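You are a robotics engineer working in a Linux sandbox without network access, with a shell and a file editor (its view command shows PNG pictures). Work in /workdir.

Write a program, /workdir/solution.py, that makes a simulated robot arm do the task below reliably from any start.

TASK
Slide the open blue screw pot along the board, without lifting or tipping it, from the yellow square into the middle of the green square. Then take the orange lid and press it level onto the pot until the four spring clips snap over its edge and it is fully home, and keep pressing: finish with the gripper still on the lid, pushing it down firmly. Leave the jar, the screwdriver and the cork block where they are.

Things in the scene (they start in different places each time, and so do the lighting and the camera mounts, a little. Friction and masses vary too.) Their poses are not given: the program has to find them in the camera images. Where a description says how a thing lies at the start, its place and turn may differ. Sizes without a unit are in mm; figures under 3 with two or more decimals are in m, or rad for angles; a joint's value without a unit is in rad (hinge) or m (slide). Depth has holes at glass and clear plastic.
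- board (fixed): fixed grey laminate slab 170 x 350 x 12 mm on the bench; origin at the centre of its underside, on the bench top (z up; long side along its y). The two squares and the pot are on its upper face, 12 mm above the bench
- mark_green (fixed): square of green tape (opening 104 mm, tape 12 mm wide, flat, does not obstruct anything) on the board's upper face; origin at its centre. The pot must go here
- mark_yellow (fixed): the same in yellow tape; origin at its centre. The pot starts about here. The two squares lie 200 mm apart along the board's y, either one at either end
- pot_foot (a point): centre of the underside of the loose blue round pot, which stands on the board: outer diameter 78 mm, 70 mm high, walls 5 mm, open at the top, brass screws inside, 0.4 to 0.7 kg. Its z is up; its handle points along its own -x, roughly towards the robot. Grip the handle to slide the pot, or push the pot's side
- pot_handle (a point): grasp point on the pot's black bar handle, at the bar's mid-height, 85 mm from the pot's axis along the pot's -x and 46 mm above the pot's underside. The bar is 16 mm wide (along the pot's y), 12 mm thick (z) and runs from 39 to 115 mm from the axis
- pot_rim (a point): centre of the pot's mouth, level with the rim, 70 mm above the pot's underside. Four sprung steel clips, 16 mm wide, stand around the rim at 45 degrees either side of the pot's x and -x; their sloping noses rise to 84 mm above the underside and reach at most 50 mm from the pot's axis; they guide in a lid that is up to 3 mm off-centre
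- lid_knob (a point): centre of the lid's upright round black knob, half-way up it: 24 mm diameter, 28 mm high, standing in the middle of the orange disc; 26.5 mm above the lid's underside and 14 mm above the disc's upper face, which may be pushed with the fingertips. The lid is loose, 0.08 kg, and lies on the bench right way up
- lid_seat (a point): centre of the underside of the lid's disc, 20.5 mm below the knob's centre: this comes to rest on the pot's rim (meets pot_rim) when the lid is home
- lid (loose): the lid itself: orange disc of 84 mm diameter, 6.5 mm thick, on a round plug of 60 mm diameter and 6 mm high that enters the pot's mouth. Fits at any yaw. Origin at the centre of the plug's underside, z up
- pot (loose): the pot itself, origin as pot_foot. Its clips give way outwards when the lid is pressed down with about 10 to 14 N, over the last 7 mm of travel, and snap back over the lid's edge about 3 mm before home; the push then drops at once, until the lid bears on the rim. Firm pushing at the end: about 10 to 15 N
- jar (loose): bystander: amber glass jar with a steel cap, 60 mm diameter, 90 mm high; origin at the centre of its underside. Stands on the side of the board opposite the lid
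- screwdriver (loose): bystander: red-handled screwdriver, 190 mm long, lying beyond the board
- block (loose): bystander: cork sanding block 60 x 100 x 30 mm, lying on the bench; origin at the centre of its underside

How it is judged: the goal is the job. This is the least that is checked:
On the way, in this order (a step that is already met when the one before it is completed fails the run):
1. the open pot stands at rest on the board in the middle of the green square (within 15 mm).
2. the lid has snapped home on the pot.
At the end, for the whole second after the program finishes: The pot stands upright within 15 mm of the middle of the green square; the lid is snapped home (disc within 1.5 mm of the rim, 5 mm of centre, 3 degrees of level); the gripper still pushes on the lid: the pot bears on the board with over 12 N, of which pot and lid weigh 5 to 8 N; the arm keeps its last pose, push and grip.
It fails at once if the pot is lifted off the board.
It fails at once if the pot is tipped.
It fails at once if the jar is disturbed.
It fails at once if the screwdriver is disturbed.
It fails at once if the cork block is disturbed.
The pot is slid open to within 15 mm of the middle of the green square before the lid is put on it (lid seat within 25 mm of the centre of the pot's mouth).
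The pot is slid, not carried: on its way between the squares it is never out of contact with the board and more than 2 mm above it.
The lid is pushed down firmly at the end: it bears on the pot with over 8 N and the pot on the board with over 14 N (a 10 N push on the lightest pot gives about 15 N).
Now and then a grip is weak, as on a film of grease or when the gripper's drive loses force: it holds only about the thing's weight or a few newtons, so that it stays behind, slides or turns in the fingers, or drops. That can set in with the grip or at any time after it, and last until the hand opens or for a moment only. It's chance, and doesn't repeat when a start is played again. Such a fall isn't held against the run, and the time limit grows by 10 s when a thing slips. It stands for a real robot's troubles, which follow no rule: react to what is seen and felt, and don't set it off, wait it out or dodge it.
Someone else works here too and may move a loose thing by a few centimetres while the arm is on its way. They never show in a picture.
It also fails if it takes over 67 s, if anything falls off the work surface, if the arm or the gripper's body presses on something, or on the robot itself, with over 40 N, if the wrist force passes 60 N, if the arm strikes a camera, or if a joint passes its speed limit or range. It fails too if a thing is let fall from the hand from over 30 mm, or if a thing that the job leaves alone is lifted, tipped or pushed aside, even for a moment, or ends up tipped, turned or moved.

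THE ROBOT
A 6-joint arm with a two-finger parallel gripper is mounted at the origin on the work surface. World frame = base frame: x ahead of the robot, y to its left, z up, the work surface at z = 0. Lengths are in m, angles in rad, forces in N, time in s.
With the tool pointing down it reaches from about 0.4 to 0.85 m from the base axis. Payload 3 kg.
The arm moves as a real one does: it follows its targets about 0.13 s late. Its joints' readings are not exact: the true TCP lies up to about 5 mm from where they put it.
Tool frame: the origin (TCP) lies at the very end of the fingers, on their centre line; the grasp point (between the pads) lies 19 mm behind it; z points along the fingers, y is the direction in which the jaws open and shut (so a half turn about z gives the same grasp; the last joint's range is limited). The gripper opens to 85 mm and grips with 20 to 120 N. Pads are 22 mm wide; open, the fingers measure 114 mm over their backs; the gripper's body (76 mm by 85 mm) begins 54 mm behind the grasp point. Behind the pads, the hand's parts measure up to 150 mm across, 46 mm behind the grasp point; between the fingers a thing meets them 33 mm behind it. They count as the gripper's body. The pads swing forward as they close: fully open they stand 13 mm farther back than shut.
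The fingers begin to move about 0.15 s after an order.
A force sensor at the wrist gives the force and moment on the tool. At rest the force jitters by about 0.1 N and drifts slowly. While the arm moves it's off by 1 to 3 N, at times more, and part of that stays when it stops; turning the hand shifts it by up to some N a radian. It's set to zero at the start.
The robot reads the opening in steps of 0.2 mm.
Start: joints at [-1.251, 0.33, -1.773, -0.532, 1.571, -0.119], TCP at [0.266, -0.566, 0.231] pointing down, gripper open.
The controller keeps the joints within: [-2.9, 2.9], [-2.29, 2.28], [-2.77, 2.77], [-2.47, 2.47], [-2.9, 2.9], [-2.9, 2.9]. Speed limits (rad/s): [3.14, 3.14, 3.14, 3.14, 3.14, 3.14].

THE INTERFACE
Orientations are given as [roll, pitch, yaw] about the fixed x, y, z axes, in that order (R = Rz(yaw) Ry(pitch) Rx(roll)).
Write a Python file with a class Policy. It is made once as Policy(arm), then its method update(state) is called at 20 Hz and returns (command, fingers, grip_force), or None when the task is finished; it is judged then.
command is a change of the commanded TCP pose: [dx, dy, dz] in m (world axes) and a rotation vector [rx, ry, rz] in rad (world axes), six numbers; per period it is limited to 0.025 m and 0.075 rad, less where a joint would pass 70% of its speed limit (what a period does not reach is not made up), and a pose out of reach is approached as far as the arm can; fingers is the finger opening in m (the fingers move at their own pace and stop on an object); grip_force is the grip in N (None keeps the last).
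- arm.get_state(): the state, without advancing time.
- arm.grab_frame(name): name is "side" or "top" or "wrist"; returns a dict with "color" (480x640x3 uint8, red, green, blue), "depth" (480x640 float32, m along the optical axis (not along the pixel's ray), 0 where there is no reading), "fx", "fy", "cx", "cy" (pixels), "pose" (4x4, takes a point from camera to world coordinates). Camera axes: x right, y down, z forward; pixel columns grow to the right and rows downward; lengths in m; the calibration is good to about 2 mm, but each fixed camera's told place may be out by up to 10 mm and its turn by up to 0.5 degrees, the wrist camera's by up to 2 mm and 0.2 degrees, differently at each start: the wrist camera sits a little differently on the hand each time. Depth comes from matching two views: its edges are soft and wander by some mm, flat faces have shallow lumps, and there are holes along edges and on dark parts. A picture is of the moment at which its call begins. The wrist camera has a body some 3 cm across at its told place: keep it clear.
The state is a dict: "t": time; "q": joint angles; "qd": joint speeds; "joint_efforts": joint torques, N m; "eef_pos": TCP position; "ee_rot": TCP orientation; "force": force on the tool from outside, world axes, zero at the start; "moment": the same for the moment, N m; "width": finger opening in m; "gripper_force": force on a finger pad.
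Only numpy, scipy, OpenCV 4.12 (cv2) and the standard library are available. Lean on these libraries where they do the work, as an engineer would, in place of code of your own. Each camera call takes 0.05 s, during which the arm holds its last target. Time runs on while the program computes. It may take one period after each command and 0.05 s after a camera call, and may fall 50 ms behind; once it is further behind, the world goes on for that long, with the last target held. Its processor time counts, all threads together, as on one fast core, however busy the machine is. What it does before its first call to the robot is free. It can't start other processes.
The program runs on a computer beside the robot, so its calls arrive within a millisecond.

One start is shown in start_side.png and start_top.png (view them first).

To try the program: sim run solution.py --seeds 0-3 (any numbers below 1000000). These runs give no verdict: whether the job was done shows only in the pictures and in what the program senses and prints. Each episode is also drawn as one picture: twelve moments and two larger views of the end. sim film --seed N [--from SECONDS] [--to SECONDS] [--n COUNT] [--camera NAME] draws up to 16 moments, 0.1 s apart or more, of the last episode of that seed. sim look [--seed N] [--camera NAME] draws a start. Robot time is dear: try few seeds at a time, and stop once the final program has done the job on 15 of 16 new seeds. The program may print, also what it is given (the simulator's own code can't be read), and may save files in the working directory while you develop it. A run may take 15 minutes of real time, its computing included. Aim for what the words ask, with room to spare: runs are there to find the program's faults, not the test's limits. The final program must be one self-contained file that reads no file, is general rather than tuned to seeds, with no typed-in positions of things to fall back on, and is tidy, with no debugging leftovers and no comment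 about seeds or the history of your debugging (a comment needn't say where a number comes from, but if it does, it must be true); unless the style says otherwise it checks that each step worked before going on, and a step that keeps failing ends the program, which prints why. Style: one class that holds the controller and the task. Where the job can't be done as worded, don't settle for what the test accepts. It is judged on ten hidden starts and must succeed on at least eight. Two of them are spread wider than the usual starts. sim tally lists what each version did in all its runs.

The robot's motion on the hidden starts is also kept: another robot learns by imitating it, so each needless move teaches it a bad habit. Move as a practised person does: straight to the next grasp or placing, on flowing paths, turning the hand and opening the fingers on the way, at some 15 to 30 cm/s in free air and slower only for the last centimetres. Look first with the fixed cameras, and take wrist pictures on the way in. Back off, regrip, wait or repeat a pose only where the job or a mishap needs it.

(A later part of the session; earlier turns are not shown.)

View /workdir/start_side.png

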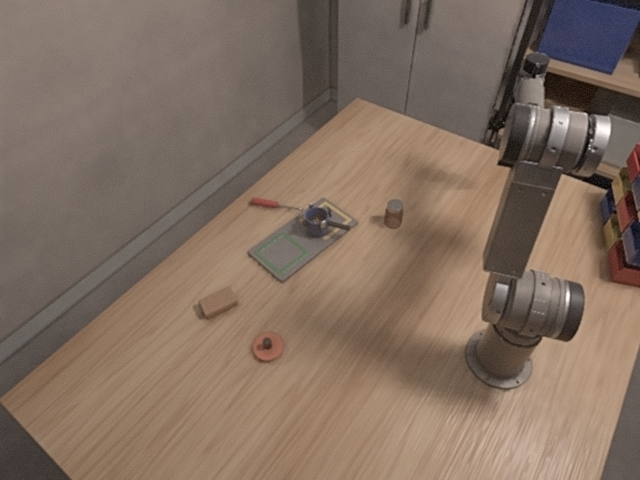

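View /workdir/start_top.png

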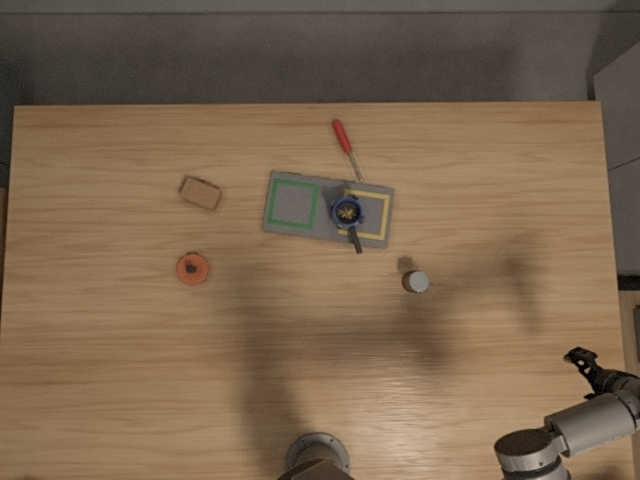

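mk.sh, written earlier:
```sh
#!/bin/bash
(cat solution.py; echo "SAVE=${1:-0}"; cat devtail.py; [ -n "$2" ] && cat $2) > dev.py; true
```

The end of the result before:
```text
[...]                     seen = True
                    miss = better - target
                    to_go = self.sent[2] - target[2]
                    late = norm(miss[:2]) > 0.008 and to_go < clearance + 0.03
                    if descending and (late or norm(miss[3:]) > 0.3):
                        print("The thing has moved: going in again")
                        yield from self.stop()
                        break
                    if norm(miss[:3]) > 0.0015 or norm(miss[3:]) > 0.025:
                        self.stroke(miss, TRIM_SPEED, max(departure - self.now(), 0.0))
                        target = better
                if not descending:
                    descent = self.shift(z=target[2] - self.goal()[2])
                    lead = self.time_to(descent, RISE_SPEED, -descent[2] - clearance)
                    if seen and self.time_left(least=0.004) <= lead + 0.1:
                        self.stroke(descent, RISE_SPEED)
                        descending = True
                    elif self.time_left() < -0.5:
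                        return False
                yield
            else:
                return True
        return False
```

```bash
cd /workdir && wc -l solution.py && sim run solution.py --seeds 100-115 2>&1 | tail -120
```

```bash
cd /workdir && cat solution.py
```

```text
800 solution.py
seed 100: ran (14.95 s)
  peaks (forces smoothed over 0.04 s; joint_speed as a share of its limit): {'wrist_N': 16.12, 'joint_speed': 0.26}
  printed:
    The lid is home, under a push of 12.9 N
seed 101: ran (15.0 s)
  peaks (forces smoothed over 0.04 s; joint_speed as a share of its limit): {'wrist_N': 16.8, 'joint_speed': 0.23}
  printed:
    The lid is home, under a push of 13.0 N
seed 102: ran (16.5 s)
  peaks (forces smoothed over 0.04 s; joint_speed as a share of its limit): {'wrist_N': 33.09, 'joint_speed': 0.41}; upsets: ['lid was moved 26 mm at 3.3 s']
  printed:
    The lid is home, under a push of 13.9 N
seed 103: ran (15.85 s)
  peaks (forces smoothed over 0.04 s; joint_speed as a share of its limit): {'wrist_N': 18.88, 'joint_speed': 0.24}; upsets: ['lid was moved 18 mm at 7.6 s']
  printed:
    The lid is home, under a push of 12.7 N
seed 104: ran (14.95 s)
  peaks (forces smoothed over 0.04 s; joint_speed as a share of its limit): {'wrist_N': 18.2, 'joint_speed': 0.36}
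  printed:
    The lid is home, under a push of 13.4 N
seed 105: ran (16.05 s)
  peaks (forces smoothed over 0.04 s; joint_speed as a share of its limit): {'wrist_N': 18.15, 'joint_speed': 0.34}; upsets: ['lid was moved 29 mm at 7.6 s']
  printed:
    The lid is home, under a push of 13.8 N
seed 106: ran (15.0 s)
  peaks (forces smoothed over 0.04 s; joint_speed as a share of its limit): {'wrist_N': 18.12, 'joint_speed': 0.23}
  printed:
    The lid is home, under a push of 12.6 N
seed 107: ran (14.9 s)
  peaks (forces smoothed over 0.04 s; joint_speed as a share of its limit): {'wrist_N': 14.11, 'joint_speed': 0.32}
  printed:
    The lid is home, under a push of 12.9 N
seed 108: ran (16.35 s)
  peaks (forces smoothed over 0.04 s; joint_speed as a share of its limit): {'wrist_N': 20.65, 'joint_speed': 0.3}; upsets: ['lid was moved 27 mm at 1.4 s']
  printed:
    The lid is home, under a push of 13.6 N
seed 109: ran (16.7 s)
  peaks (forces smoothed over 0.04 s; joint_speed as a share of its limit): {'wrist_N': 17.37, 'joint_speed': 0.2}
  printed:
    The lid is home, under a push of 12.3 N
seed 110: ran (14.4 s)
  peaks (forces smoothed over 0.04 s; joint_speed as a share of its limit): {'wrist_N': 15.06, 'joint_speed': 0.26}
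  printed:
    The lid is home, under a push of 12.9 N
seed 111: ran (15.75 s)
  peaks (forces smoothed over 0.04 s; joint_speed as a share of its limit): {'wrist_N': 17.33, 'joint_speed': 0.38}
  printed:
    The lid is home, under a push of 13.9 N
seed 112: ran (22.6 s)
  peaks (forces smoothed over 0.04 s; joint_speed as a share of its limit): {'wrist_N': 15.67, 'joint_speed': 0.21}
  printed:
    The lid slipped out of the fingers
    The lid slipped out of the fingers
    The lid is home, under a push of 12.8 N
seed 113: ran (17.35 s)
  peaks (forces smoothed over 0.04 s; joint_speed as a share of its limit): {'wrist_N': 24.47, 'joint_speed': 0.3}
  printed:
    The lid is home, under a push of 12.9 N
seed 114: ran (14.65 s)
  peaks (forces smoothed over 0.04 s; joint_speed as a share of its limit): {'wrist_N': 14.21, 'joint_speed': 0.4}
  printed:
    The lid is home, under a push of 14.7 N
seed 115: ran (15.9 s)
  peaks (forces smoothed over 0.04 s; joint_speed as a share of its limit): {'wrist_N': 22.15, 'joint_speed': 0.29}
  printed:
    The lid is home, under a push of 13.3 N
seed 100 drawn, picture: /workdir/pics/film_171_100.png
seed 101 drawn, picture: /workdir/pics/film_171_101.png
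seed 102 drawn, picture: /workdir/pics/film_171_102.png
seed 103 drawn, picture: /workdir/pics/film_171_103.png
seed 104 drawn, picture: /workdir/pics/film_171_104.png
seed 105 drawn, picture: /workdir/pics/film_171_105.png
seed 106 drawn, picture: /workdir/pics/film_171_106.png
seed 107 drawn, picture: /workdir/pics/film_171_107.png
seed 108 drawn, picture: /workdir/pics/film_171_108.png
seed 109 drawn, picture: /workdir/pics/film_171_109.png
seed 110 drawn, picture: /workdir/pics/film_171_110.png
seed 111 drawn, picture: /workdir/pics/film_171_111.png
seed 112 drawn, picture: /workdir/pics/film_171_112.png
seed 113 drawn, picture: /workdir/pics/film_171_113.png
seed 114 drawn, picture: /workdir/pics/film_171_114.png
seed 115 drawn, picture: /workdir/pics/film_171_115.png
16 run
```

```text
"""Slide the pot into the green square by its handle, then press the lid home on it."""
from types import SimpleNamespace

import cv2
import numpy as np
from numpy.linalg import norm
from scipy.optimize import least_squares
from scipy.spatial.transform import Rotation

# Sizes of the things, in m, and the lid's weight, in N. Heights are above the bench.
BOARD_TOP = 0.012
TAPE_HALF = 0.058           # middle of a square to the centre line of its tape
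RIM_HEIGHT = BOARD_TOP + 0.070
RIM_RADIUS = 0.0365         # half-way through the wall
CLIP_RADIUS = 0.050
HANDLE_TOP = BOARD_TOP + 0.052
HANDLE_REACH = 0.085
HANDLE_WIDTH = 0.016
DISC_RADIUS = 0.042
DISC_THICKNESS = 0.0065
LID_THICKNESS = 0.0125      # plug and disc
KNOB_HEIGHT = 0.028
KNOB_WIDTH = 0.024
JAR_RADIUS, JAR_HEIGHT = 0.030, 0.090
LID_WEIGHT = 0.8
PASSING_DISTANCE = DISC_RADIUS + CLIP_RADIUS + 0.015    # lid's axis to pot's axis

# Heights of the lid's seat above the pot's rim, in m.
CARRY_GAP = 0.038
HOVER_GAP = 0.017           # just over the clips' noses
FIRST_TOUCH_GAP = 0.007
HOME_GAP = 0.0010

# Motion, in m, rad, s and N.
PERIOD = 0.05
MAX_STEP, MAX_TURN = 0.0245, 0.07
RAMP = 0.45
TRAVEL_SPEED, RISE_SPEED, SLIDE_SPEED, TRIM_SPEED = 0.27, 0.20, 0.12, 0.12
TURN_SPEED = 0.9
INNER_REACH = 0.380         # the elbow is near its stop with the wrist this close to the base
SHOULDER_TURN = 0.42        # outside this radius the shoulder turns back as the hand draws in
HAND_LENGTH = 0.28          # wrist to fingertips
HAND_HALF_SIZE = (0.030, 0.058)     # along and across the handle, up to the jar's height
JAR_MARGIN = 0.022
TRAVEL_HEIGHT = 0.125       # clears the jar and the pot's clips
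OPENING = 0.046
HANDLE_GRIP, KNOB_GRIP, LIGHT_GRIP = 25.0, 30.0, 20.0
HOLD_PUSH, SEAT_PUSH, MAX_PUSH = 12.3, 19.0, 36.0
POT_TOLERANCE = 0.011
LOOK_INTERVAL = 0.19
ATTEMPTS = 4

UP = np.array([0.0, 0.0, 1.0])


class Policy:
    """The task is a generator that yields once per control period.

    The hand's pose is [x, y, z, tilt about x, tilt about y, yaw]. Its path is a sum of smooth
    strokes that may overlap, so corners are rounded and corrections blend in on the way.
    """

    def __init__(self, arm):
        self.arm = arm
        self.state = arm.get_state()
        self.sent = np.r_[self.state["eef_pos"], 0.0, 0.0, self.state["ee_rot"][2]]
        self.base = self.sent.copy()
        self.strokes = []
        self.fingers, self.grip = OPENING, HANDLE_GRIP
        self.last_look = -np.inf
        self.pot = None         # centre of the mouth
        self.pot_yaw = None
        self.green = None       # x, y, yaw
        self.jar = None         # x, y from the green square's middle
        self.tape = np.empty((0, 2))
        self.lid = None         # centre of the disc's upper face
        self.lid_axis = UP
        self.held = None        # the same two in the tool frame, while the lid is gripped
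        self.held_axis = None
        self.unloaded = None    # wrist force with the lid hanging free
        self.bench_redness = 0.0
        self.random = np.random.default_rng(0)
        self.job = self.task()

    def update(self, state):
        self.state = state
        try:
            next(self.job)
        except StopIteration:
            return None
        except RuntimeError as reason:
            print(f"Giving up: {reason}")
            return None
        return self.command(), self.fingers, self.grip

    # ---------------------------------------------------------------- task

    def task(self):
        self.survey()
        for _ in range(ATTEMPTS + 1):
            if self.pot_error() > POT_TOLERANCE:
                yield from self.move_pot()
            if (yield from self.grip_lid()):
                spot = self.goal()
                if (yield from self.carry()):
                    if self.pot_error() > POT_TOLERANCE and not self.lid_in_clips():
                        print("The pot has been moved: putting the lid back")
                    elif (yield from self.press()):
                        if self.pot_error() > 0.015:
                            raise RuntimeError("the lid is on, but the pot is off the middle")
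                        return
                    yield from self.put_back(spot)
            yield from self.release()
            yield from self.search_lid()
        raise RuntimeError("could not get the lid onto the pot")

    def survey(self):
        """First, rough places from the fixed cameras."""
        for name in ("top", "side"):
            view = self.look(name)
            if self.pot_yaw is None:
                self.see_pot(view, coverage=0.7)
            if self.green is None:
                self.see_green(view)
            if self.lid is None:
                self.see_lid(view)
            missing = [thing for thing, found in (("pot", self.pot_yaw), ("lid", self.lid),
                                                  ("green square", self.green)) if found is None]
            if not missing:
                self.see_jar(view)
                return
        raise RuntimeError("cannot see the " + ", ".join(missing))

    def pot_error(self):
        return norm(self.pot[:2] - self.green[:2])

    def move_pot(self):
        for _ in range(ATTEMPTS):
            if (yield from self.reach(self.handle_grasp, clearance=0.035)):
                yield from self.ready_shoulder()
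                unloaded = self.state["force"][2]
                if (yield from self.close_on(HANDLE_WIDTH, HANDLE_GRIP)):
                    yield from self.slide(unloaded)
            yield from self.release()
            self.see_pot(self.look("wrist"))
            if self.pot_error() < 0.007:
                return
            print(f"Pot is {self.pot_error() * 1000:.0f} mm from the middle: gripping again")
        raise RuntimeError("could not slide the pot into the green square")

    def handle_grasp(self, view):
        """The grasp on the handle. Near the base the hand leans out to keep the slide in reach."""
        if view is not None:
            self.see_green(view)
            if not self.see_pot(view):
                return None
        start, end, _ = self.plan_slide()
        lean = np.clip((INNER_REACH + 0.02 - min(norm(start), norm(end))) / HAND_LENGTH, 0.0, 0.22)
        height = self.pot[2] - RIM_HEIGHT + HANDLE_TOP - 0.025
        return np.r_[start, height, self.turned([0.0, lean], self.pot_yaw), self.pot_yaw]

    def plan_slide(self):
        """Where the hand starts and ends, and the least turn that keeps it clear of the jar."""
        start = self.pot[:2] - self.turned([HANDLE_REACH, 0.0], self.pot_yaw)
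        plans = []
        for turn in sorted(0.1 * np.arange(-8, 9), key=abs):
            end = self.green[:2] - self.turned([HANDLE_REACH, 0.0], self.pot_yaw + turn)
            room = [self.jar_room(self.arc(start, end, share), self.pot_yaw + share * turn)
                    for share in np.linspace(0.0, 1.0, 9)]
            if min(room) > min(JAR_MARGIN, room[0] - 0.002):
                return start, end, turn
            plans.append((min(room), end, turn))
        return start, *max(plans, key=lambda plan: plan[0])[1:]

    def jar_room(self, xy, yaw):
        """Distance to the jar from the open hand at the handle, or from the handle's end."""
        if self.jar is None:
            return 1.0
        local = self.turned(self.green[:2] + self.jar - xy, -yaw)
        return norm(np.maximum(np.abs(local) - HAND_HALF_SIZE, 0.0)) - JAR_RADIUS

    def ready_shoulder(self):
        """End the descent with the shoulder turning the way that the slide will need.

        It sticks when it reverses, and with the handle gripped that would rock the pot.
        """
        start, end, _ = self.plan_slide()
        if norm(start) - max(norm(end), SHOULDER_TURN) > 0.003:
            self.stroke(self.shift(z=0.009), TRIM_SPEED, self.time_left(least=0.004))
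        yield from self.finish()

    def slide(self, unloaded):
        """Steer the pot, as the wrist camera sees it, to the middle; stop if it slips.

        The hand sinks at once if the vertical force, against `unloaded`, says it is lifting.
        """
        self.see_pot(self.look("wrist"))
        origin = self.goal()
        self.base, self.strokes = origin.copy(), []
        turn = self.plan_slide()[2]
        held = first = self.turned(self.pot[:2] - self.state["eef_pos"][:2], -origin[5])
        end = self.green[:2] - self.turned(held, origin[5] + turn)
        duration, ramp = self.timing(np.r_[end - origin[:2], 0.0, 0.0, 0.0, 2 * turn], SLIDE_SPEED)
        start, sink = self.now(), 0.0
        while self.now() < start + duration + 1.5:
            if self.look_due():
                view = self.look("wrist")
                self.see_green(view)
                if self.see_pot(view):
                    held = self.turned(self.pot[:2] - view.tcp[:2], -self.state["ee_rot"][2])
                if norm(held - first) > 0.012:
                    print("The handle slips in the fingers")
                    return
            dt = self.cycle()
            aim = self.green[:2] - self.turned(held, origin[5] + turn)
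            if self.now() > start + duration + 0.1:
                short = aim - self.state["eef_pos"][:2]
                if norm(short) < 0.003:
                    return
                end = end + 2.5 * dt * short
            elif norm(aim - end) > 0.002:
                end = end + 4.0 * dt * (aim - end)
            pull = unloaded - self.state["force"][2]
            sink = np.clip(sink + dt * (0.002 if pull > 0.0 else 0.0005) * pull, 0.0, 0.004)
            share = self.progress(self.now() + PERIOD - start, duration, ramp)
            self.base = np.r_[self.arc(origin[:2], end, share), origin[2] - sink,
                              self.turned(origin[3:5], share * turn), origin[5] + share * turn]
            yield

    def grip_lid(self):
        """Take the knob with the fingertips on the disc, so that they can push it later."""
        yaw = self.goal()[5]

        def grasp(view):
            nonlocal yaw
            if view is not None:
                self.see_pot(view, coverage=0.75)
                if not self.see_lid(view):
                    return None
            apart = self.pot[:2] - self.lid[:2]
            if DISC_RADIUS < norm(apart) < 0.125:   # turn the hand's narrow side to the pot
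                yaw += (np.arctan2(apart[1], apart[0]) - yaw + np.pi / 2) % np.pi - np.pi / 2
            return np.r_[self.lid + 0.0035 * self.lid_axis, self.tilt(UP, self.lid_axis), yaw]

        if not (yield from self.reach(grasp, clearance=0.045)):
            return False
        self.fingers = KNOB_WIDTH + 0.001     # the pads do their forward swing before they touch
        self.unloaded = self.state["force"] - LID_WEIGHT * UP
        yield from self.finish(settle=0.2)
        if self.lid[2] < HANDLE_TOP and not self.tilt(UP, self.lid_axis).any():
            yield from self.touch_down()
        return (yield from self.close_on(KNOB_WIDTH, KNOB_GRIP))

    def see_held_lid(self, view):
        """Update the lid's centre and axis in the tool frame; False if it is not seen there."""
        if not self.see_lid(view):
            return False
        offset = view.rot.T @ (self.lid - view.tcp)
        if norm(offset[:2]) > 0.016 or offset[2] > KNOB_HEIGHT:
            return False
        self.held, self.held_axis = offset, view.rot.T @ self.lid_axis
        if norm(self.lid[:2] - self.pot[:2]) < 0.05:
            self.pot[2] = view.bench @ [*self.pot[:2], 1.0] + RIM_HEIGHT
        return True

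    def holding_lid(self):
        return self.state["width"] > KNOB_WIDTH - 0.004

    def lid_pose(self, gap):
        """The hand's pose that holds the lid level over the pot, its seat `gap` above the rim."""
        pose = np.r_[np.zeros(5), self.goal()[5]]
        pose[3:5] = self.tilt(self.rotation(pose).apply(self.held_axis), UP)
        pose[:3] = self.pot + (gap + DISC_THICKNESS) * UP - self.rotation(pose).apply(self.held)
        return pose

    def lid_gap(self):
        """Height of the held lid's seat above the rim."""
        offset = Rotation.from_euler("xyz", self.state["ee_rot"]).apply(self.held)
        return self.state["eef_pos"][2] + offset[2] - DISC_THICKNESS - self.pot[2]

    def lid_in_clips(self):
        """Whether a clip may have hold of the lid, so that lifting it could lift the pot."""
        return -0.01 < self.lid_gap() < FIRST_TOUCH_GAP and norm(self.lid[:2] - self.pot[:2]) < 0.03

    def carry(self):
        """Bring the lid to just above the clips, unless the pot has moved. False if it is lost."""
        if not self.see_held_lid(self.look("wrist")):
            return False
        if self.lid_in_clips():
            self.pot[:2] = self.lid[:2]
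            self.stroke(self.lid_pose(self.lid_gap()) - self.goal(), TRIM_SPEED)
            yield from self.finish()
            return True

        apart = self.lid[:2] - self.pot[:2]
        if self.lid_gap() < -0.02 and norm(apart) < PASSING_DISTANCE:
            out = apart * (PASSING_DISTANCE / norm(apart) - 1.0)    # from under the clips
            self.stroke(self.shift(xy=out, z=0.015), TRIM_SPEED)
            yield from self.finish(settle=-0.2)
        for _ in range(ATTEMPTS):
            if (yield from self.fly_lid()):
                return True
            yield from self.stop()
            if not self.holding_lid():
                print("The lid slipped out of the fingers")
                return False
            self.see_held_lid(self.look("wrist"))
            if self.pot_error() > POT_TOLERANCE:
                return True
        raise RuntimeError("the lid cannot be carried to the pot")

    def fly_lid(self):
        """Follow the path to the pot. False as soon as the grip, the way or the pot is amiss."""
        gap = CARRY_GAP
        departure = self.lift_over(self.lid_pose(gap) - self.goal())
        setting_out = None
        while gap == CARRY_GAP or self.time_left() > 0.0:
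            if self.now() > departure:
                setting_out = setting_out or self.state
                slack = self.state["gripper_force"] < 0.04 * setting_out["gripper_force"]
                if slack or norm(self.state["force"] - setting_out["force"]) > 10.0:
                    return False
            if not self.holding_lid():
                return False
            if self.look_due():
                view = self.look("wrist")
                self.see_pot(view, coverage=0.35, ignore=0.004)
                if self.pot_error() > POT_TOLERANCE:
                    return False
                miss = self.see_held_lid(view) * (self.lid_pose(gap) - self.goal())
                if self.now() > departure and (norm(miss[:3]) > 0.0015 or norm(miss[3:]) > 0.02):
                    self.stroke(miss, TRIM_SPEED)
            if gap == CARRY_GAP and self.time_left(least=0.004) < 0.25:
                gap = HOVER_GAP
                self.stroke(self.shift(z=HOVER_GAP - CARRY_GAP), RISE_SPEED)
< truncated lines 336-491 >
...e(across, TRAVEL_SPEED, delay)
        return self.now() + delay

    def near(self, target):
        """Whether the wrist camera can see the target or the pot."""
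        tcp = self.state["eef_pos"]
        return norm(tcp[:2] - target[:2]) < 0.25 or norm(tcp[:2] - self.pot[:2]) < 0.11

    def touch_down(self):
        """Creep down until the hand feels a touch."""
        zero = self.state["force"][2]
        lowest = self.base[2] - 0.010
        while self.state["force"][2] - zero < 2.0 and self.base[2] > lowest:
            self.base[2] -= 0.009 * PERIOD
            yield
        self.base[2] += self.state["eef_pos"][2] + 0.001 - self.goal()[2]

    def close_on(self, width, grip):
        """Close the fingers; True if they come to rest on a thing of this width."""
        self.fingers, self.grip = 0.0, grip
        start, last = self.state["t"], np.inf
        while self.state["t"] < start + 1.5:
            now = self.state["width"]
            if self.state["t"] > start + 0.25 and abs(now - last) < 0.0005:
                break
            last = now
            yield
        return abs(self.state["width"] - width) < 0.005

    def release(self):
        self.fingers = OPENING
        start, shut = self.state["t"], self.state["width"]
        free = min(shut + 0.003, OPENING - 0.002)
        while self.state["width"] < free and self.state["t"] < start + 1.0:
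            yield
        if norm(self.state["eef_pos"] - self.sent[:3]) > 0.012 and norm(self.state["qd"]) < 0.03:
            self.sent[:3] = self.state["eef_pos"]   # the controller did not reach what was sent
            self.base, self.strokes = self.sent.copy(), []

    # ---------------------------------------------------------------- motion

    @staticmethod
    def rotation(pose):
        return (Rotation.from_rotvec([pose[3], pose[4], 0.0])
                * Rotation.from_euler("xyz", [np.pi, 0.0, pose[5]]))

    @staticmethod
    def shift(xy=(0.0, 0.0), z=0.0):
        return np.r_[xy, z, 0.0, 0.0, 0.0]

    @staticmethod
    def turned(xy, angle):
        cos, sin = np.cos(angle), np.sin(angle)
        return np.asarray(xy) @ [[cos, sin], [-sin, cos]]

    @staticmethod
    def arc(start, end, share):
        """A point on the path that is even in radius and bearing, along which no joint reverses."""
        radius = (1 - share) * norm(start) + share * norm(end)
        bearing = (1 - share) * np.arctan2(start[1], start[0]) + share * np.arctan2(end[1], end[0])
        return radius * np.array([np.cos(bearing), np.sin(bearing)])

    @staticmethod
    def tilt(source, target):
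        """The tilt that takes one upward axis to another; none if they differ by only noise."""
        axis = np.cross(source, target)[:2]
        return axis * np.arcsin(norm(axis)) / norm(axis) if norm(axis) > 0.035 else np.zeros(2)

    @staticmethod
    def timing(delta, speed):
        """Duration of a stroke, and of each of its two speed ramps."""
        cruise = max(norm(delta[:3]) / speed, norm(delta[3:]) / TURN_SPEED)
        ramp = np.clip(np.sqrt(cruise * RAMP), 0.15, RAMP)
        return max(cruise, ramp) + ramp, ramp

    @staticmethod
    def progress(t, duration, ramp):
        """Share of a stroke done after t: half-cosine speed ramps around a steady speed."""
        def run(t):
            u = np.clip(t, 0.0, ramp)
            return (u - ramp / np.pi * np.sin(np.pi * u / ramp)) / 2 + np.maximum(t - ramp, 0.0)
        return (run(t) - run(t - duration + ramp)) / (duration - ramp)

    def time_to(self, delta, speed, distance):
        """Time that a stroke takes to cover a distance."""
        duration, ramp = self.timing(delta, speed)
        times = np.linspace(0.0, duration, 40)
        covered = norm(delta[:3]) * self.progress(times, duration, ramp)
        return np.interp(distance, covered, times) if distance > 0.0 else 0.0

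    def now(self):
        return max(self.state["t"], self.last_look + PERIOD)

    def cycle(self):
        """Length of this control cycle, which a picture doubles."""
        return self.now() + PERIOD - self.state["t"]

    def stroke(self, delta, speed, delay=0.0):
        self.strokes.append((delta, self.now() + delay, *self.timing(delta, speed)))

    def pose_at(self, t):
        return self.base + sum(delta * self.progress(t - start, duration, ramp)
                               for delta, start, duration, ramp in self.strokes if t > start)

    def goal(self):
        return self.base + sum(delta for delta, *_ in self.strokes)

    def time_left(self, least=0.0):
        """Time until the strokes of at least this size are over; negative afterwards."""
        return max((start + duration for delta, start, duration, _ in self.strokes
                    if norm(delta) >= least), default=-np.inf) - self.now()

    def finish(self, settle=0.1):
        while self.time_left() > -settle:
            yield

    def stop(self):
        """Drop the rest of the path and brake: smoothly, but at once if going down."""
        step = self.pose_at(self.now() + PERIOD) - self.pose_at(self.now())
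        self.base, self.strokes = self.sent.copy(), []
        step[2] = max(step[2], 0.0)
        self.base[2] = max(self.base[2], self.state["eef_pos"][2])
        for share in (0.75, 0.5, 0.25, 0.0):
            self.base = self.base + share * step
            yield

    def command(self):
        now = self.now()
        over = [stroke for stroke in self.strokes if stroke[1] + stroke[2] < now - 1.0]
        self.base = self.base + sum(delta for delta, *_ in over)
        self.strokes = [stroke for stroke in self.strokes if stroke[1] + stroke[2] >= now - 1.0]
        pose = self.pose_at(now + PERIOD)
        outward = pose[:2] / norm(pose[:2])
        wrist = (pose[:2] + HAND_LENGTH * np.array([pose[4], -pose[3]])) @ outward
        pose[:2] += max(INNER_REACH - wrist, 0.0) * outward
        step = pose - self.sent
        step /= max(1.0, norm(step[:3]) / MAX_STEP, norm(step[3:]) / MAX_TURN)
        turn = self.rotation(self.sent + step) * self.rotation(self.sent).inv()
        self.sent = self.sent + step
        return np.r_[step[:3], turn.as_rotvec()]

    # ---------------------------------------------------------------- vision

    def look_due(self):
        return self.state["t"] - self.last_look > LOOK_INTERVAL

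    def look(self, name):
        """A picture as points over the bench, with their heights and log colour ratios."""
        state = self.arm.get_state()
        frame = self.arm.grab_frame(name)
        self.last_look = state["t"]
        close = name == "wrist"
        step = 2 if close else 1
        depth = frame["depth"][::step, ::step]
        rows, cols = np.indices(depth.shape, dtype=np.float32) * step
        points = np.stack([(cols - frame["cx"]) / frame["fx"] * depth,
                           (rows - frame["cy"]) / frame["fy"] * depth, depth], axis=-1)
        points = cv2.transform(points.astype(np.float32), frame["pose"][:3])
        keep = ((depth > 0) & (np.abs(points[..., 0] - 0.6) < 0.38)
                & (np.abs(points[..., 1]) < 0.6) & (np.abs(points[..., 2] - 0.07) < 0.1))
        points = points[keep]
        colour = cv2.GaussianBlur(frame["color"], (3, 3), 0)[::step, ::step][keep]
        red, green, blue = np.log(colour.astype(np.float32) + 4.0).T

        wood = np.flatnonzero((red - blue > 0.25) & (red - green < 0.36)
                              & (np.abs(points[:, 2]) < (0.008 if close else 0.03)))[::11]
        bench = np.zeros(3)     # z = bench @ [x, y, 1]
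        if len(wood) > 100:
            self.bench_redness = np.median((red - green)[wood])
            basis, z = np.c_[points[wood, :2], np.ones(len(wood))], points[wood, 2]
            bench[2] = np.median(z)
            for band in (0.004, 0.002) if close else (0.012, 0.006):
                flat = np.abs(basis @ bench - z) < band
                bench = np.linalg.lstsq(basis[flat], z[flat], rcond=None)[0]
        return SimpleNamespace(
            close=close, points=points, bench=bench, tcp=state["eef_pos"],
            rot=Rotation.from_euler("xyz", state["ee_rot"]).as_matrix(),
            height=points[:, 2] - points[:, :2] @ bench[:2] - bench[2],
            green=green - np.maximum(red, blue) > 0.10,
            orange=(red - green > self.bench_redness + 0.14) & (green - blue > 0.10))

    @staticmethod
    def find_ring(xy, inner, outer):
        """Centre of the ring that the points fill best, and the share of it that they fill."""
        cell = 0.004
        reach = int(np.ceil(outer / cell))
        corner = xy.min(axis=0) - reach * cell
        index = np.rint((xy - corner) / cell).astype(int)
        grid = np.zeros(index.max(axis=0) + reach + 1, np.float32)
        grid[tuple(index.T)] = 1.0
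        radius = cell * np.hypot(*np.mgrid[-reach:reach + 1, -reach:reach + 1])
        ring = ((radius >= inner) & (radius <= outer)).astype(np.float32)
        fill = cv2.filter2D(grid, -1, ring / ring.sum(), borderType=cv2.BORDER_CONSTANT)
        return corner + cell * np.array(np.unravel_index(fill.argmax(), fill.shape)), fill.max()

    def see_pot(self, view, coverage=0.4, ignore=0.0):
        """Update the pot from its rim and handle; changes under `ignore` are left out."""
        band = 0.003 if view.close else 0.017
        level = view.points[~view.orange & (np.abs(view.height - RIM_HEIGHT) < band)]
        if view.close:
            local = (level - view.tcp) @ view.rot
            hand = (local[:, 2] < 0.003) & np.all(np.abs(local[:, :2]) < [0.042, 0.08], axis=1)
            level = level[~hand & (norm(level[:, :2] - self.pot[:2], axis=1) < 0.11)]
        xy = level[:, :2].astype(float)
        if len(xy) < 25:
            return False
        centre, _ = self.find_ring(xy, RIM_RADIUS - 0.004, RIM_RADIUS + 0.004)
        for gate in (0.007, 0.004):
            rim = xy[np.abs(norm(xy - centre, axis=1) - RIM_RADIUS) < gate]
            if len(rim) < 25:
                return False
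            centre = least_squares(lambda c: norm(rim - c, axis=1) - RIM_RADIUS, centre,
                                   loss="soft_l1", f_scale=0.002).x
        sectors = np.histogram(np.arctan2(*(rim - centre).T), 24, (-np.pi, np.pi))[0]
        if np.mean(sectors > (5 if view.close else 0)) < coverage:
            return False
        if self.pot is None or norm(centre - self.pot[:2]) >= ignore:
            floor = view.bench @ [*centre, 1.0] if view.close else 0.0
            self.pot = np.r_[centre, floor + RIM_HEIGHT]

        band = 0.003 if view.close else 0.015
        bar = centre - view.points[np.abs(view.height - HANDLE_TOP) < band, :2]
        bar = bar[np.abs(norm(bar, axis=1) - 0.087) < 0.025]
        if len(bar) > (100 if view.close else 20):
            angles = np.arctan2(bar[:, 1], bar[:, 0])
            counts, edges = np.histogram(angles, 63, (-np.pi, np.pi))
            yaw = edges[np.convolve(counts, [1, 2, 1], "same").argmax()] + 0.05
            for _ in range(3):
                yaw = angles[np.abs(angles - yaw) < 0.17].mean()
            self.pot_yaw = yaw
        return True

    def see_green(self, view):
        """Fit the square to its tape. Wrist pictures show parts of it, so they are pooled."""
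        band = 0.004 if view.close else 0.015
        xy = view.points[view.green & (np.abs(view.height - BOARD_TOP) < band), :2]
        if len(xy) < 60:
            return
        if view.close:
            cells = np.rint(np.r_[self.tape, xy] / 0.003)
            xy = self.tape = 0.003 * cells[np.unique(cells @ [1e4, 1.0], return_index=True)[1]]
            guess = self.green
        else:
            xy = xy[norm(xy - np.median(xy, axis=0), axis=1) < 0.15]
            centre, _, angle = cv2.minAreaRect(xy)
            guess = np.r_[centre, np.radians(angle)]

        def misfit(square):
            local = self.turned(xy - square[:2], -square[2])
            return np.r_[np.abs(local).max(axis=1) - TAPE_HALF, (square - guess) * [2.0, 2.0, 1.0]]

        self.green = least_squares(misfit, guess, loss="soft_l1", f_scale=0.006, max_nfev=8).x

    def see_jar(self, view):
        """Find the jar by its cap. It is placed from the green square, which later views refine."""
        xy = view.points[np.abs(view.height - JAR_HEIGHT) < 0.012, :2].astype(float)
        xy = xy[norm(xy - self.pot[:2], axis=1) > CLIP_RADIUS + 0.02]
        if len(xy) > 50:
            centre, fill = self.find_ring(xy, 0.0, JAR_RADIUS - 0.002)
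            if fill > 0.5:
                self.jar = centre - self.green[:2]

    def see_lid(self, view):
        """Update the lid: roughly from afar, from close by with the disc's plane and outline."""
        chosen = view.orange & (view.height > 0.004)
        disc = view.points[chosen].astype(float)
        if len(disc) < 80:
            return False
        centre, fill = self.find_ring(disc[:, :2], KNOB_WIDTH / 2, DISC_RADIUS)
        if fill < 0.35:
            return False
        inside = norm(disc[:, :2] - centre, axis=1) < DISC_RADIUS + 0.012
        if not view.close:
            self.lid = np.r_[centre, max(np.median(view.height[chosen][inside]), LID_THICKNESS)]
            self.lid_axis = UP
            return True

        # The knob, fingers and clips mirror the orange, so the plane is found by consensus.
        disc = disc[inside]
        sample = disc[::len(disc) // 500 + 1]
        a, b, c = sample[self.random.integers(len(sample), size=(3, 60))]
        normals = np.cross(b - a, c - a)
        normals /= norm(normals, axis=1, keepdims=True) + 1e-12
        votes = (np.abs(sample @ normals.T - np.sum(a * normals, axis=1)) < 0.0007).sum(axis=0)
        best = np.argmax(votes * (np.abs(normals[:, 2]) > 0.7))
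        middle, axis = a[best], normals[best]
        for _ in range(2):
            face = disc[np.abs((disc - middle) @ axis) < 0.001]
            if len(face) < 80:
                return False
            middle, axis = face.mean(axis=0), np.linalg.eigh(np.cov(face.T))[1][:, 0]
        axis = axis * np.sign(axis[2])
        if axis[2] < 0.7:
            return False

        plane = Rotation.align_vectors([axis], [UP])[0].as_matrix()[:, :2]
        flat = ((face - middle) @ plane).astype(np.float32)
        outline = cv2.convexHull(flat)[:, 0].astype(float)
        centre = (centre - middle[:2]) @ plane[:2]
        for scale in (0.002, 0.0005):
            centre = least_squares(lambda c: norm(outline - c, axis=1) - DISC_RADIUS, centre,
                                   loss="cauchy", f_scale=scale).x
        edge = (outline - centre)[np.abs(norm(outline - centre, axis=1) - DISC_RADIUS) < 0.0015]
        if np.count_nonzero(np.histogram(np.arctan2(*edge.T), 12, (-np.pi, np.pi))[0]) < 6:
            return False
        middle = middle + plane @ centre
        if np.sum(norm(view.points - (middle + KNOB_HEIGHT * axis), axis=1) < 0.010) < 15:
            return False
        self.lid, self.lid_axis = middle, axis
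        return True
```

View /workdir/pics/film_171_112.png

```bash
cd /workdir && sed -n 334,495p solution.py; sim tally | tail -40; python3 -c "
import cv2;print(cv2.imread('pics/film_171_112.png').shape)"
```

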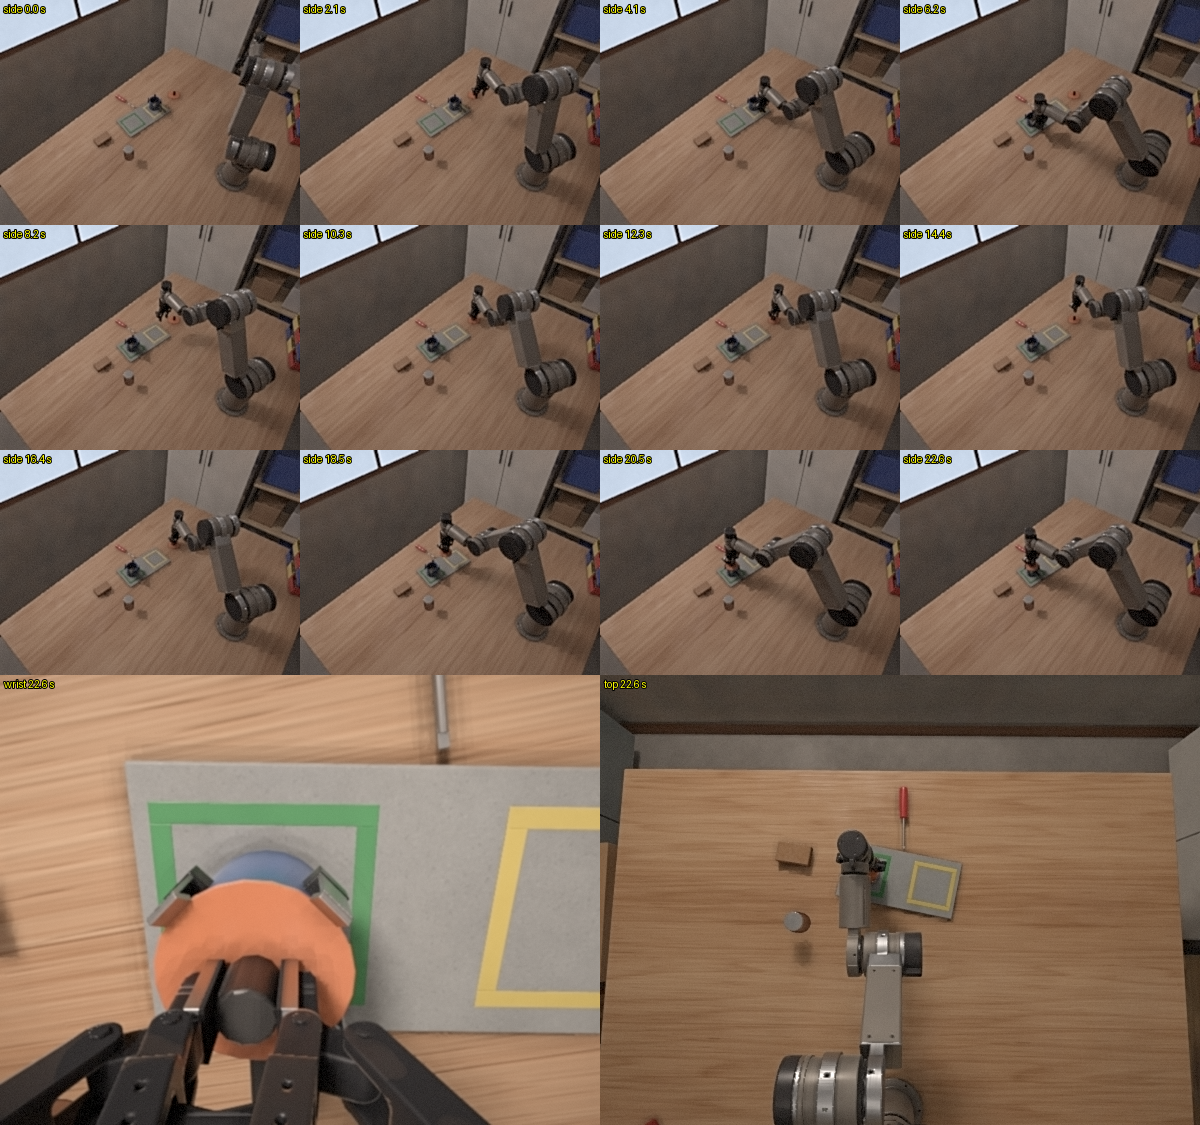

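```text
                gap = HOVER_GAP
                self.stroke(self.shift(z=HOVER_GAP - CARRY_GAP), RISE_SPEED)
            yield
        return True

    def lift_over(self, path):
        """Plan a lift and a crossing that clears the clips; returns when the crossing begins."""
        rise = self.shift(z=path[2])
        across = path - rise
        free = norm(across[:2]) - PASSING_DISTANCE
        delay = max(self.time_to(rise, RISE_SPEED, 0.03),
                    self.time_to(rise, RISE_SPEED, path[2] - 0.008)
                    - self.time_to(across, TRAVEL_SPEED, free))
        self.stroke(rise, RISE_SPEED)
        self.stroke(across, TRAVEL_SPEED, delay)
        return self.now() + delay

    def press(self):
        """Press the lid home and keep a firm push on it. False if it jams above the clips."""
        zero = yield from self.lower_lid()
        for attempt in range(3):
            pushed = yield from self.push_home(zero, SEAT_PUSH if attempt else 0.0)
            view = self.look("wrist")
            if not (self.see_held_lid(view) and pushed):
                break
            # One clip can hold its side of the lid up while the middle is all but home.
            slant = norm(self.lid_axis[:2] + view.bench[:2])
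            proud = self.lid_gap() + slant * DISC_RADIUS
            centred = norm(self.lid[:2] - self.pot[:2]) < 0.008
            if centred and proud < (0.0013 if attempt else 0.0007):
                print(f"The lid is home, under a push of {self.state['force'][2] - zero[2]:.1f} N")
                return True
            print(f"The lid's edge stands {proud * 1000:.1f} mm proud: pushing harder")
        if self.holding_lid() and self.lid_in_clips():
            raise RuntimeError("the lid is in the clips but does not go home")
        print("The lid does not go in")
        return False

    def lower_lid(self):
        """Lower the lid, centred, to just over its first touch. Returns the unloaded force."""
        unloaded = [self.unloaded] * 3
        deadline = self.now() + 3.0
        while self.lid_gap() > FIRST_TOUCH_GAP + 0.002 and self.now() < deadline:
            if not self.holding_lid() or self.state["force"][2] > np.median(unloaded, 0)[2] + 4.0:
                break
            unloaded.append(self.state["force"])
            if self.look_due():
                self.see_held_lid(self.look("wrist"))
            miss = self.lid_pose(0.0)[:2] - self.state["eef_pos"][:2]
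            if self.time_left() < -0.2:
                self.base[:2] += 2.5 * self.cycle() * miss
            self.base[2] -= self.cycle() * (0.022 if norm(miss) < 0.0025 else 0.005)
            yield
        return np.median(unloaded[-7:], axis=0)

    def push_home(self, zero, least_peak):
        """Push until the lid is down and the force has reached `least_peak`, then hold it steady.

        Home is told by height, as the force also drops when only some of the clips snap. The
        arm's friction keeps whatever force is reached, so the final one is neared slowly.
        """
        peak, steady = 0.0, 0
        deadline = self.now() + 9.0
        while steady < 5:
            if self.look_due() and self.lid_gap() > HOME_GAP:
                self.see_held_lid(self.look("wrist"))
            force, gap = self.state["force"] - zero, self.lid_gap()
            push = force[2]
            peak = max(peak, push)
            if self.now() > deadline or not self.holding_lid():
                return False
            if gap < HOME_GAP and peak >= least_peak:
                firm = HOLD_PUSH - 1.0 < push < HOLD_PUSH + 3.5
                steady = steady + 1 if firm else 0
                speed = 0.0 if firm else np.clip(0.0006 * (HOLD_PUSH - push), -0.0015, 0.003)
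            elif push > MAX_PUSH:
                return False
            else:
                speed = 0.009 if gap > 0.005 else 0.005 if gap > HOME_GAP else 0.003
                self.base[:2] += 0.0006 * self.cycle() * np.clip(force[:2], -5.0, 5.0)
                if push > HOLD_PUSH + 5.0:
                    self.grip = LIGHT_GRIP      # lets a tilted lid level itself in the fingers
            self.base[2] -= speed * self.cycle()
            yield
        return True

    def put_back(self, spot):
        """Set the lid down where it was taken from."""
        if not self.holding_lid():
            return
        self.lift_over(np.r_[spot[:2], self.lid_pose(CARRY_GAP)[2], spot[3:]] - self.goal())
        lowered = spot[2] + max(self.held[2], 0.0) + 0.003
        self.stroke(self.shift(z=lowered - self.goal()[2]), RISE_SPEED, self.time_left() - RAMP / 2)
        yield from self.finish()
        yield from self.touch_down()

    def search_lid(self):
        """Find a lid that was lost: from where the hand is, and failing that from higher up."""
        for height in (None, 0.16, 0.26):
            if height is not None:
                self.stroke(self.shift(z=max(height - self.goal()[2], 0.0)), RISE_SPEED)
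                yield from self.finish()
            for name in ("wrist", "top", "side"):
                if self.see_lid(self.look(name)):
                    return
                yield
        raise RuntimeError("cannot find the lid lying knob up")

    # ---------------------------------------------------------------- skills

    def reach(self, grasp, clearance):
        """Fly to a grasp pose that `grasp(view)` refines from wrist pictures on the way.

        The last `clearance` of height is covered straight down. False if the thing was not seen.
        """
        seen = False
        for _ in range(ATTEMPTS):
            target = grasp(None)
            departure = self.cross_to(target, clearance)
            descending = False
            while not descending or self.time_left(least=0.004) > 0.1:
                looking = self.look_due() and self.near(target)
                better = grasp(self.look("wrist")) if looking else None
                if better is not None:
                    seen = True
                    miss = better - target
                    to_go = self.sent[2] - target[2]
                    late = norm(miss[:2]) > 0.008 and to_go < clearance + 0.03
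                    if descending and (late or norm(miss[3:]) > 0.3):
                        print("The thing has moved: going in again")
                        yield from self.stop()
                        break
                    if norm(miss[:3]) > 0.0015 or norm(miss[3:]) > 0.025:
                        self.stroke(miss, TRIM_SPEED, max(departure - self.now(), 0.0))
                        target = better
                if not descending:
                    descent = self.shift(z=target[2] - self.goal()[2])
                    lead = self.time_to(descent, RISE_SPEED, -descent[2] - clearance)
                    if seen and self.time_left(least=0.004) <= lead + 0.1:
                        self.stroke(descent, RISE_SPEED)
                        descending = True
                    elif self.time_left() < -0.5:
                        return False
                yield
            else:
                return True
        return False

    def cross_to(self, target, clearance):
        """Plan the way to above a target; returns when its sideways part begins."""
        across = target - self.goal()
        far = norm(across[:2]) > 0.05
        top = max(target[2] + clearance, TRAVEL_HEIGHT if far else 0.0)
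        rise = self.shift(z=max(top - self.goal()[2], 0.0))
        across[2] = min(top - self.goal()[2], 0.0) if far else 0.0
        delay = self.time_to(rise, RISE_SPEED, rise[2] - (0.04 if far else 0.015))
        self.stroke(rise, RISE_SPEED)
        self.stroke(across, TRAVEL_SPEED, delay)
        return self.now() + delay

    def near(self, target):
        """Whether the wrist camera can see the target or the pot."""
versions 1-19: 80 runs
version 20, dev.py: 1 runs, on seeds 40; peak wrist force 15 N, highest fall 2 mm, largest shift of a thing to be left alone 0 mm
version 21, dev.py: 1 runs, on seeds 42; peak wrist force 16 N, highest fall 4 mm, largest shift of a thing to be left alone 0 mm
version 22, dev.py: 1 runs, on seeds 43; peak wrist force 21 N, highest fall 14 mm, largest shift of a thing to be left alone 0 mm
version 23, dev.py: 1 runs, on seeds 44; peak wrist force 22 N, highest fall 71 mm, largest shift of a thing to be left alone 0 mm
version 24, dev.py: 1 runs, on seeds 44; peak wrist force 21 N, highest fall 68 mm, largest shift of a thing to be left alone 0 mm
version 25, dev.py: 1 runs, on seeds 43; peak wrist force 18 N, highest fall 13 mm, largest shift of a thing to be left alone 0 mm
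version 26, dev.py: 1 runs, on seeds 45; peak wrist force 16 N, highest fall 74 mm, largest shift of a thing to be left alone 0 mm
version 27, e.py: 60 runs, on seeds 0-59; peak wrist force 0 N, highest fall 0 mm, largest shift of a thing to be left alone 0 mm
version 28, dev.py: 1 runs, on seeds 54; peak wrist force 16 N, highest fall 0 mm, largest shift of a thing to be left alone 0 mm
version 29, dev.py: 5 runs, on seeds 8,36,43,52,54; peak wrist force 20 N, highest fall 0 mm, largest shift of a thing to be left alone 0 mm
version 30, dev.py: 2 runs, on seeds 14,23; peak wrist force 15 N, highest fall 0 mm, largest shift of a thing to be left alone 0 mm
version 31, solution.py as it stands: 16 runs, on seeds 100-115; peak wrist force 33 N, highest fall 0 mm, largest shift of a thing to be left alone 0 mm
(1125, 1200, 3)
```

```bash
cd /workdir && python3 -c "
import cv2,numpy as np
ims=[]
for s in range(100,116):
    im=cv2.resize(cv2.imread(f'pics/film_171_{s}.png')[675:,:600],(440,330),interpolation=cv2.INTER_AREA)
    cv2.putText(im,str(s),(370,25),0,0.8,(255,255,255),2);ims.append(im)
cv2.imwrite('pics/ends.png',np.vstack([np.hstack(ims[i:i+4]) for i in range(0,16,4)]))"; ls
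```

View /workdir/pics/ends.png

```text
a.png
b.png
data
dev.py
devtail.py
e.py
exp.py
k.py
lg.py
mk.sh
off.py
off2.py
pics
probe.py
solution.py
start_side.png
start_top.png
t1.py
t2.py
t3.py
t4.py
t5.py
t6.py
v.py
v2.py
v3.py
v4.py
v5.py
v6.py
```

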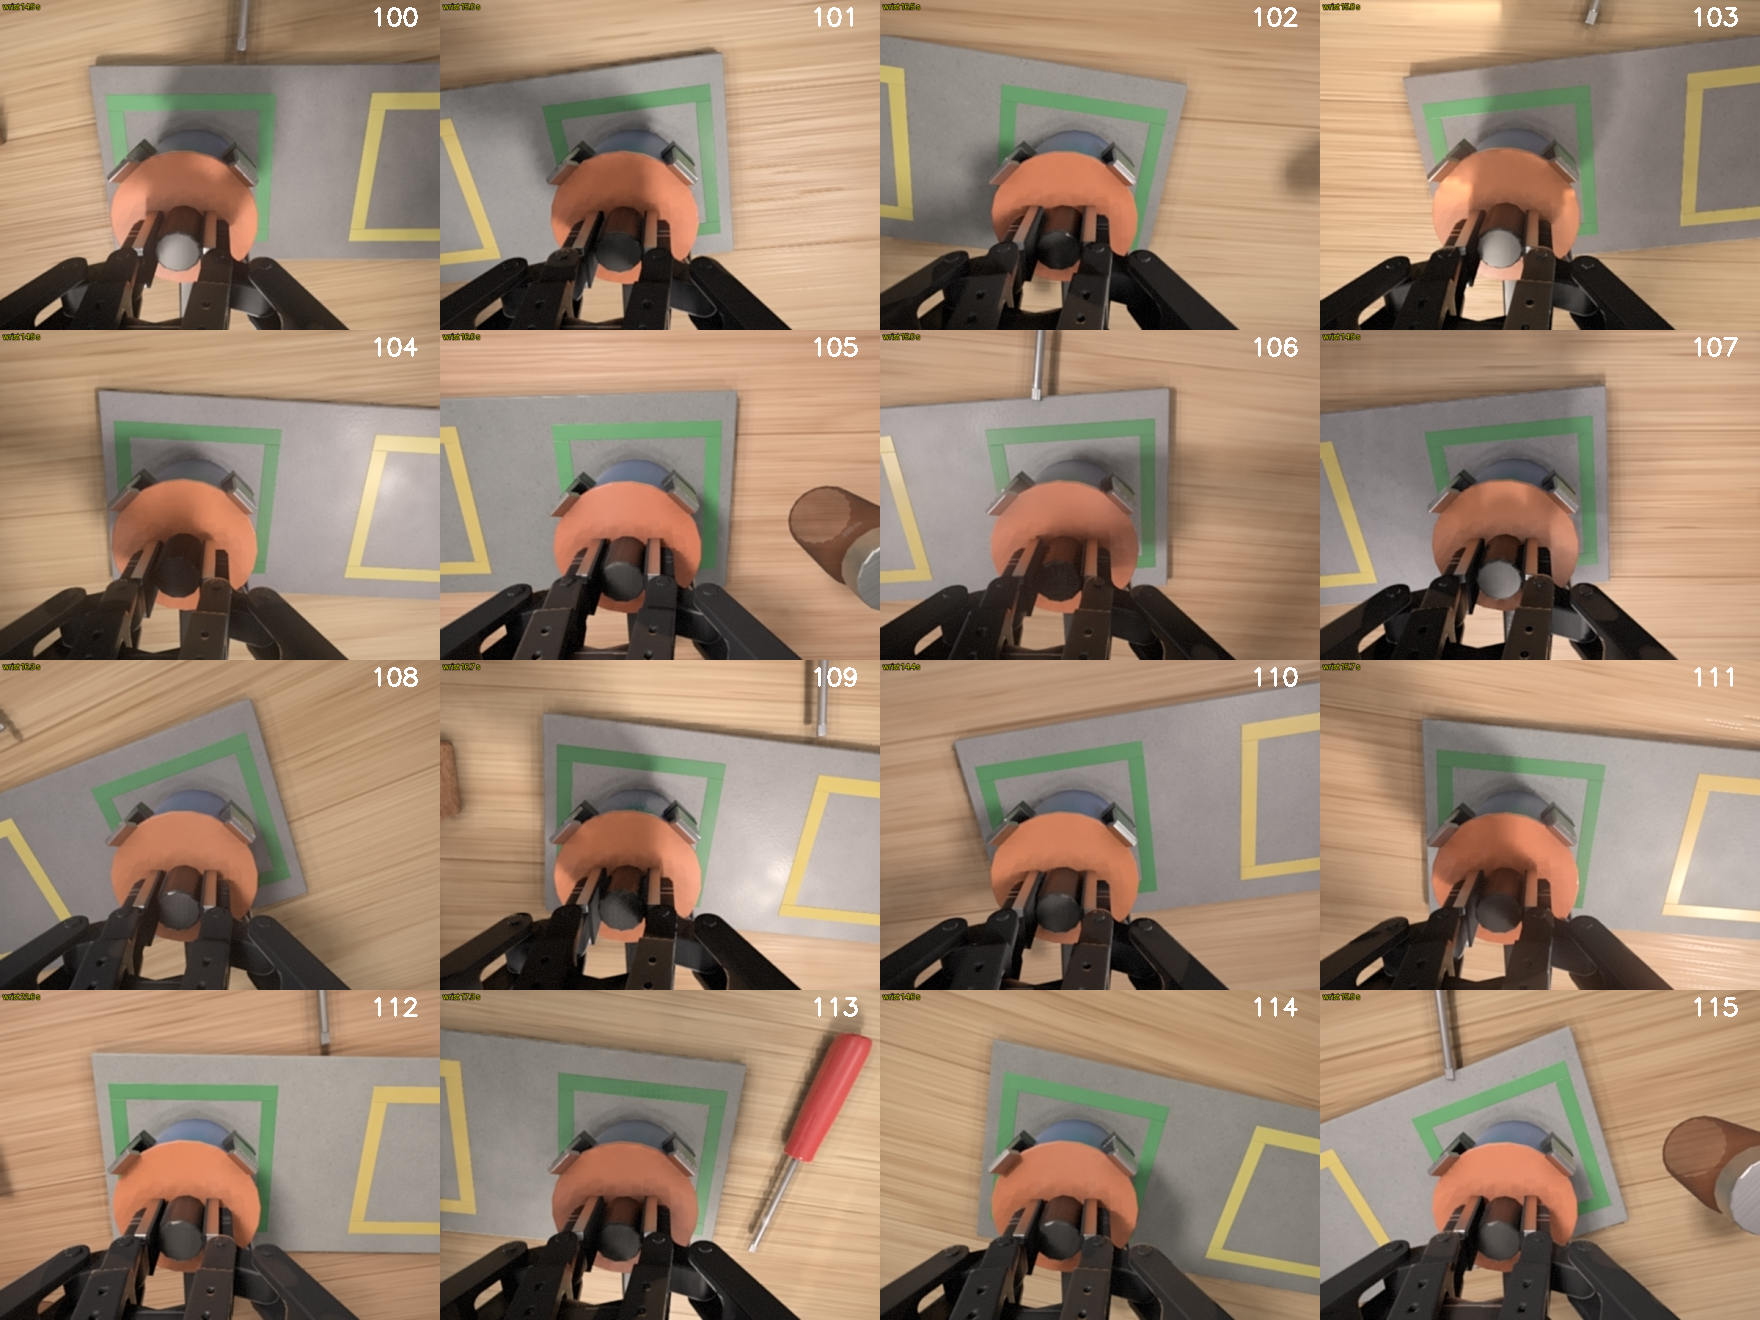

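```bash
cd /workdir && mkdir -p scratch && mv a.png b.png data dev.py devtail.py e.py exp.py k.py lg.py mk.sh off.py off2.py probe.py t[1-6].py v.py v[2-6].py scratch/ && ls && sim tally | tail -1
```

```text
pics
scratch
solution.py
start_side.png
start_top.png
version 31, solution.py as it stands: 16 runs, on seeds 100-115; peak wrist force 33 N, highest fall 0 mm, largest shift of a thing to be left alone 0 mm
```

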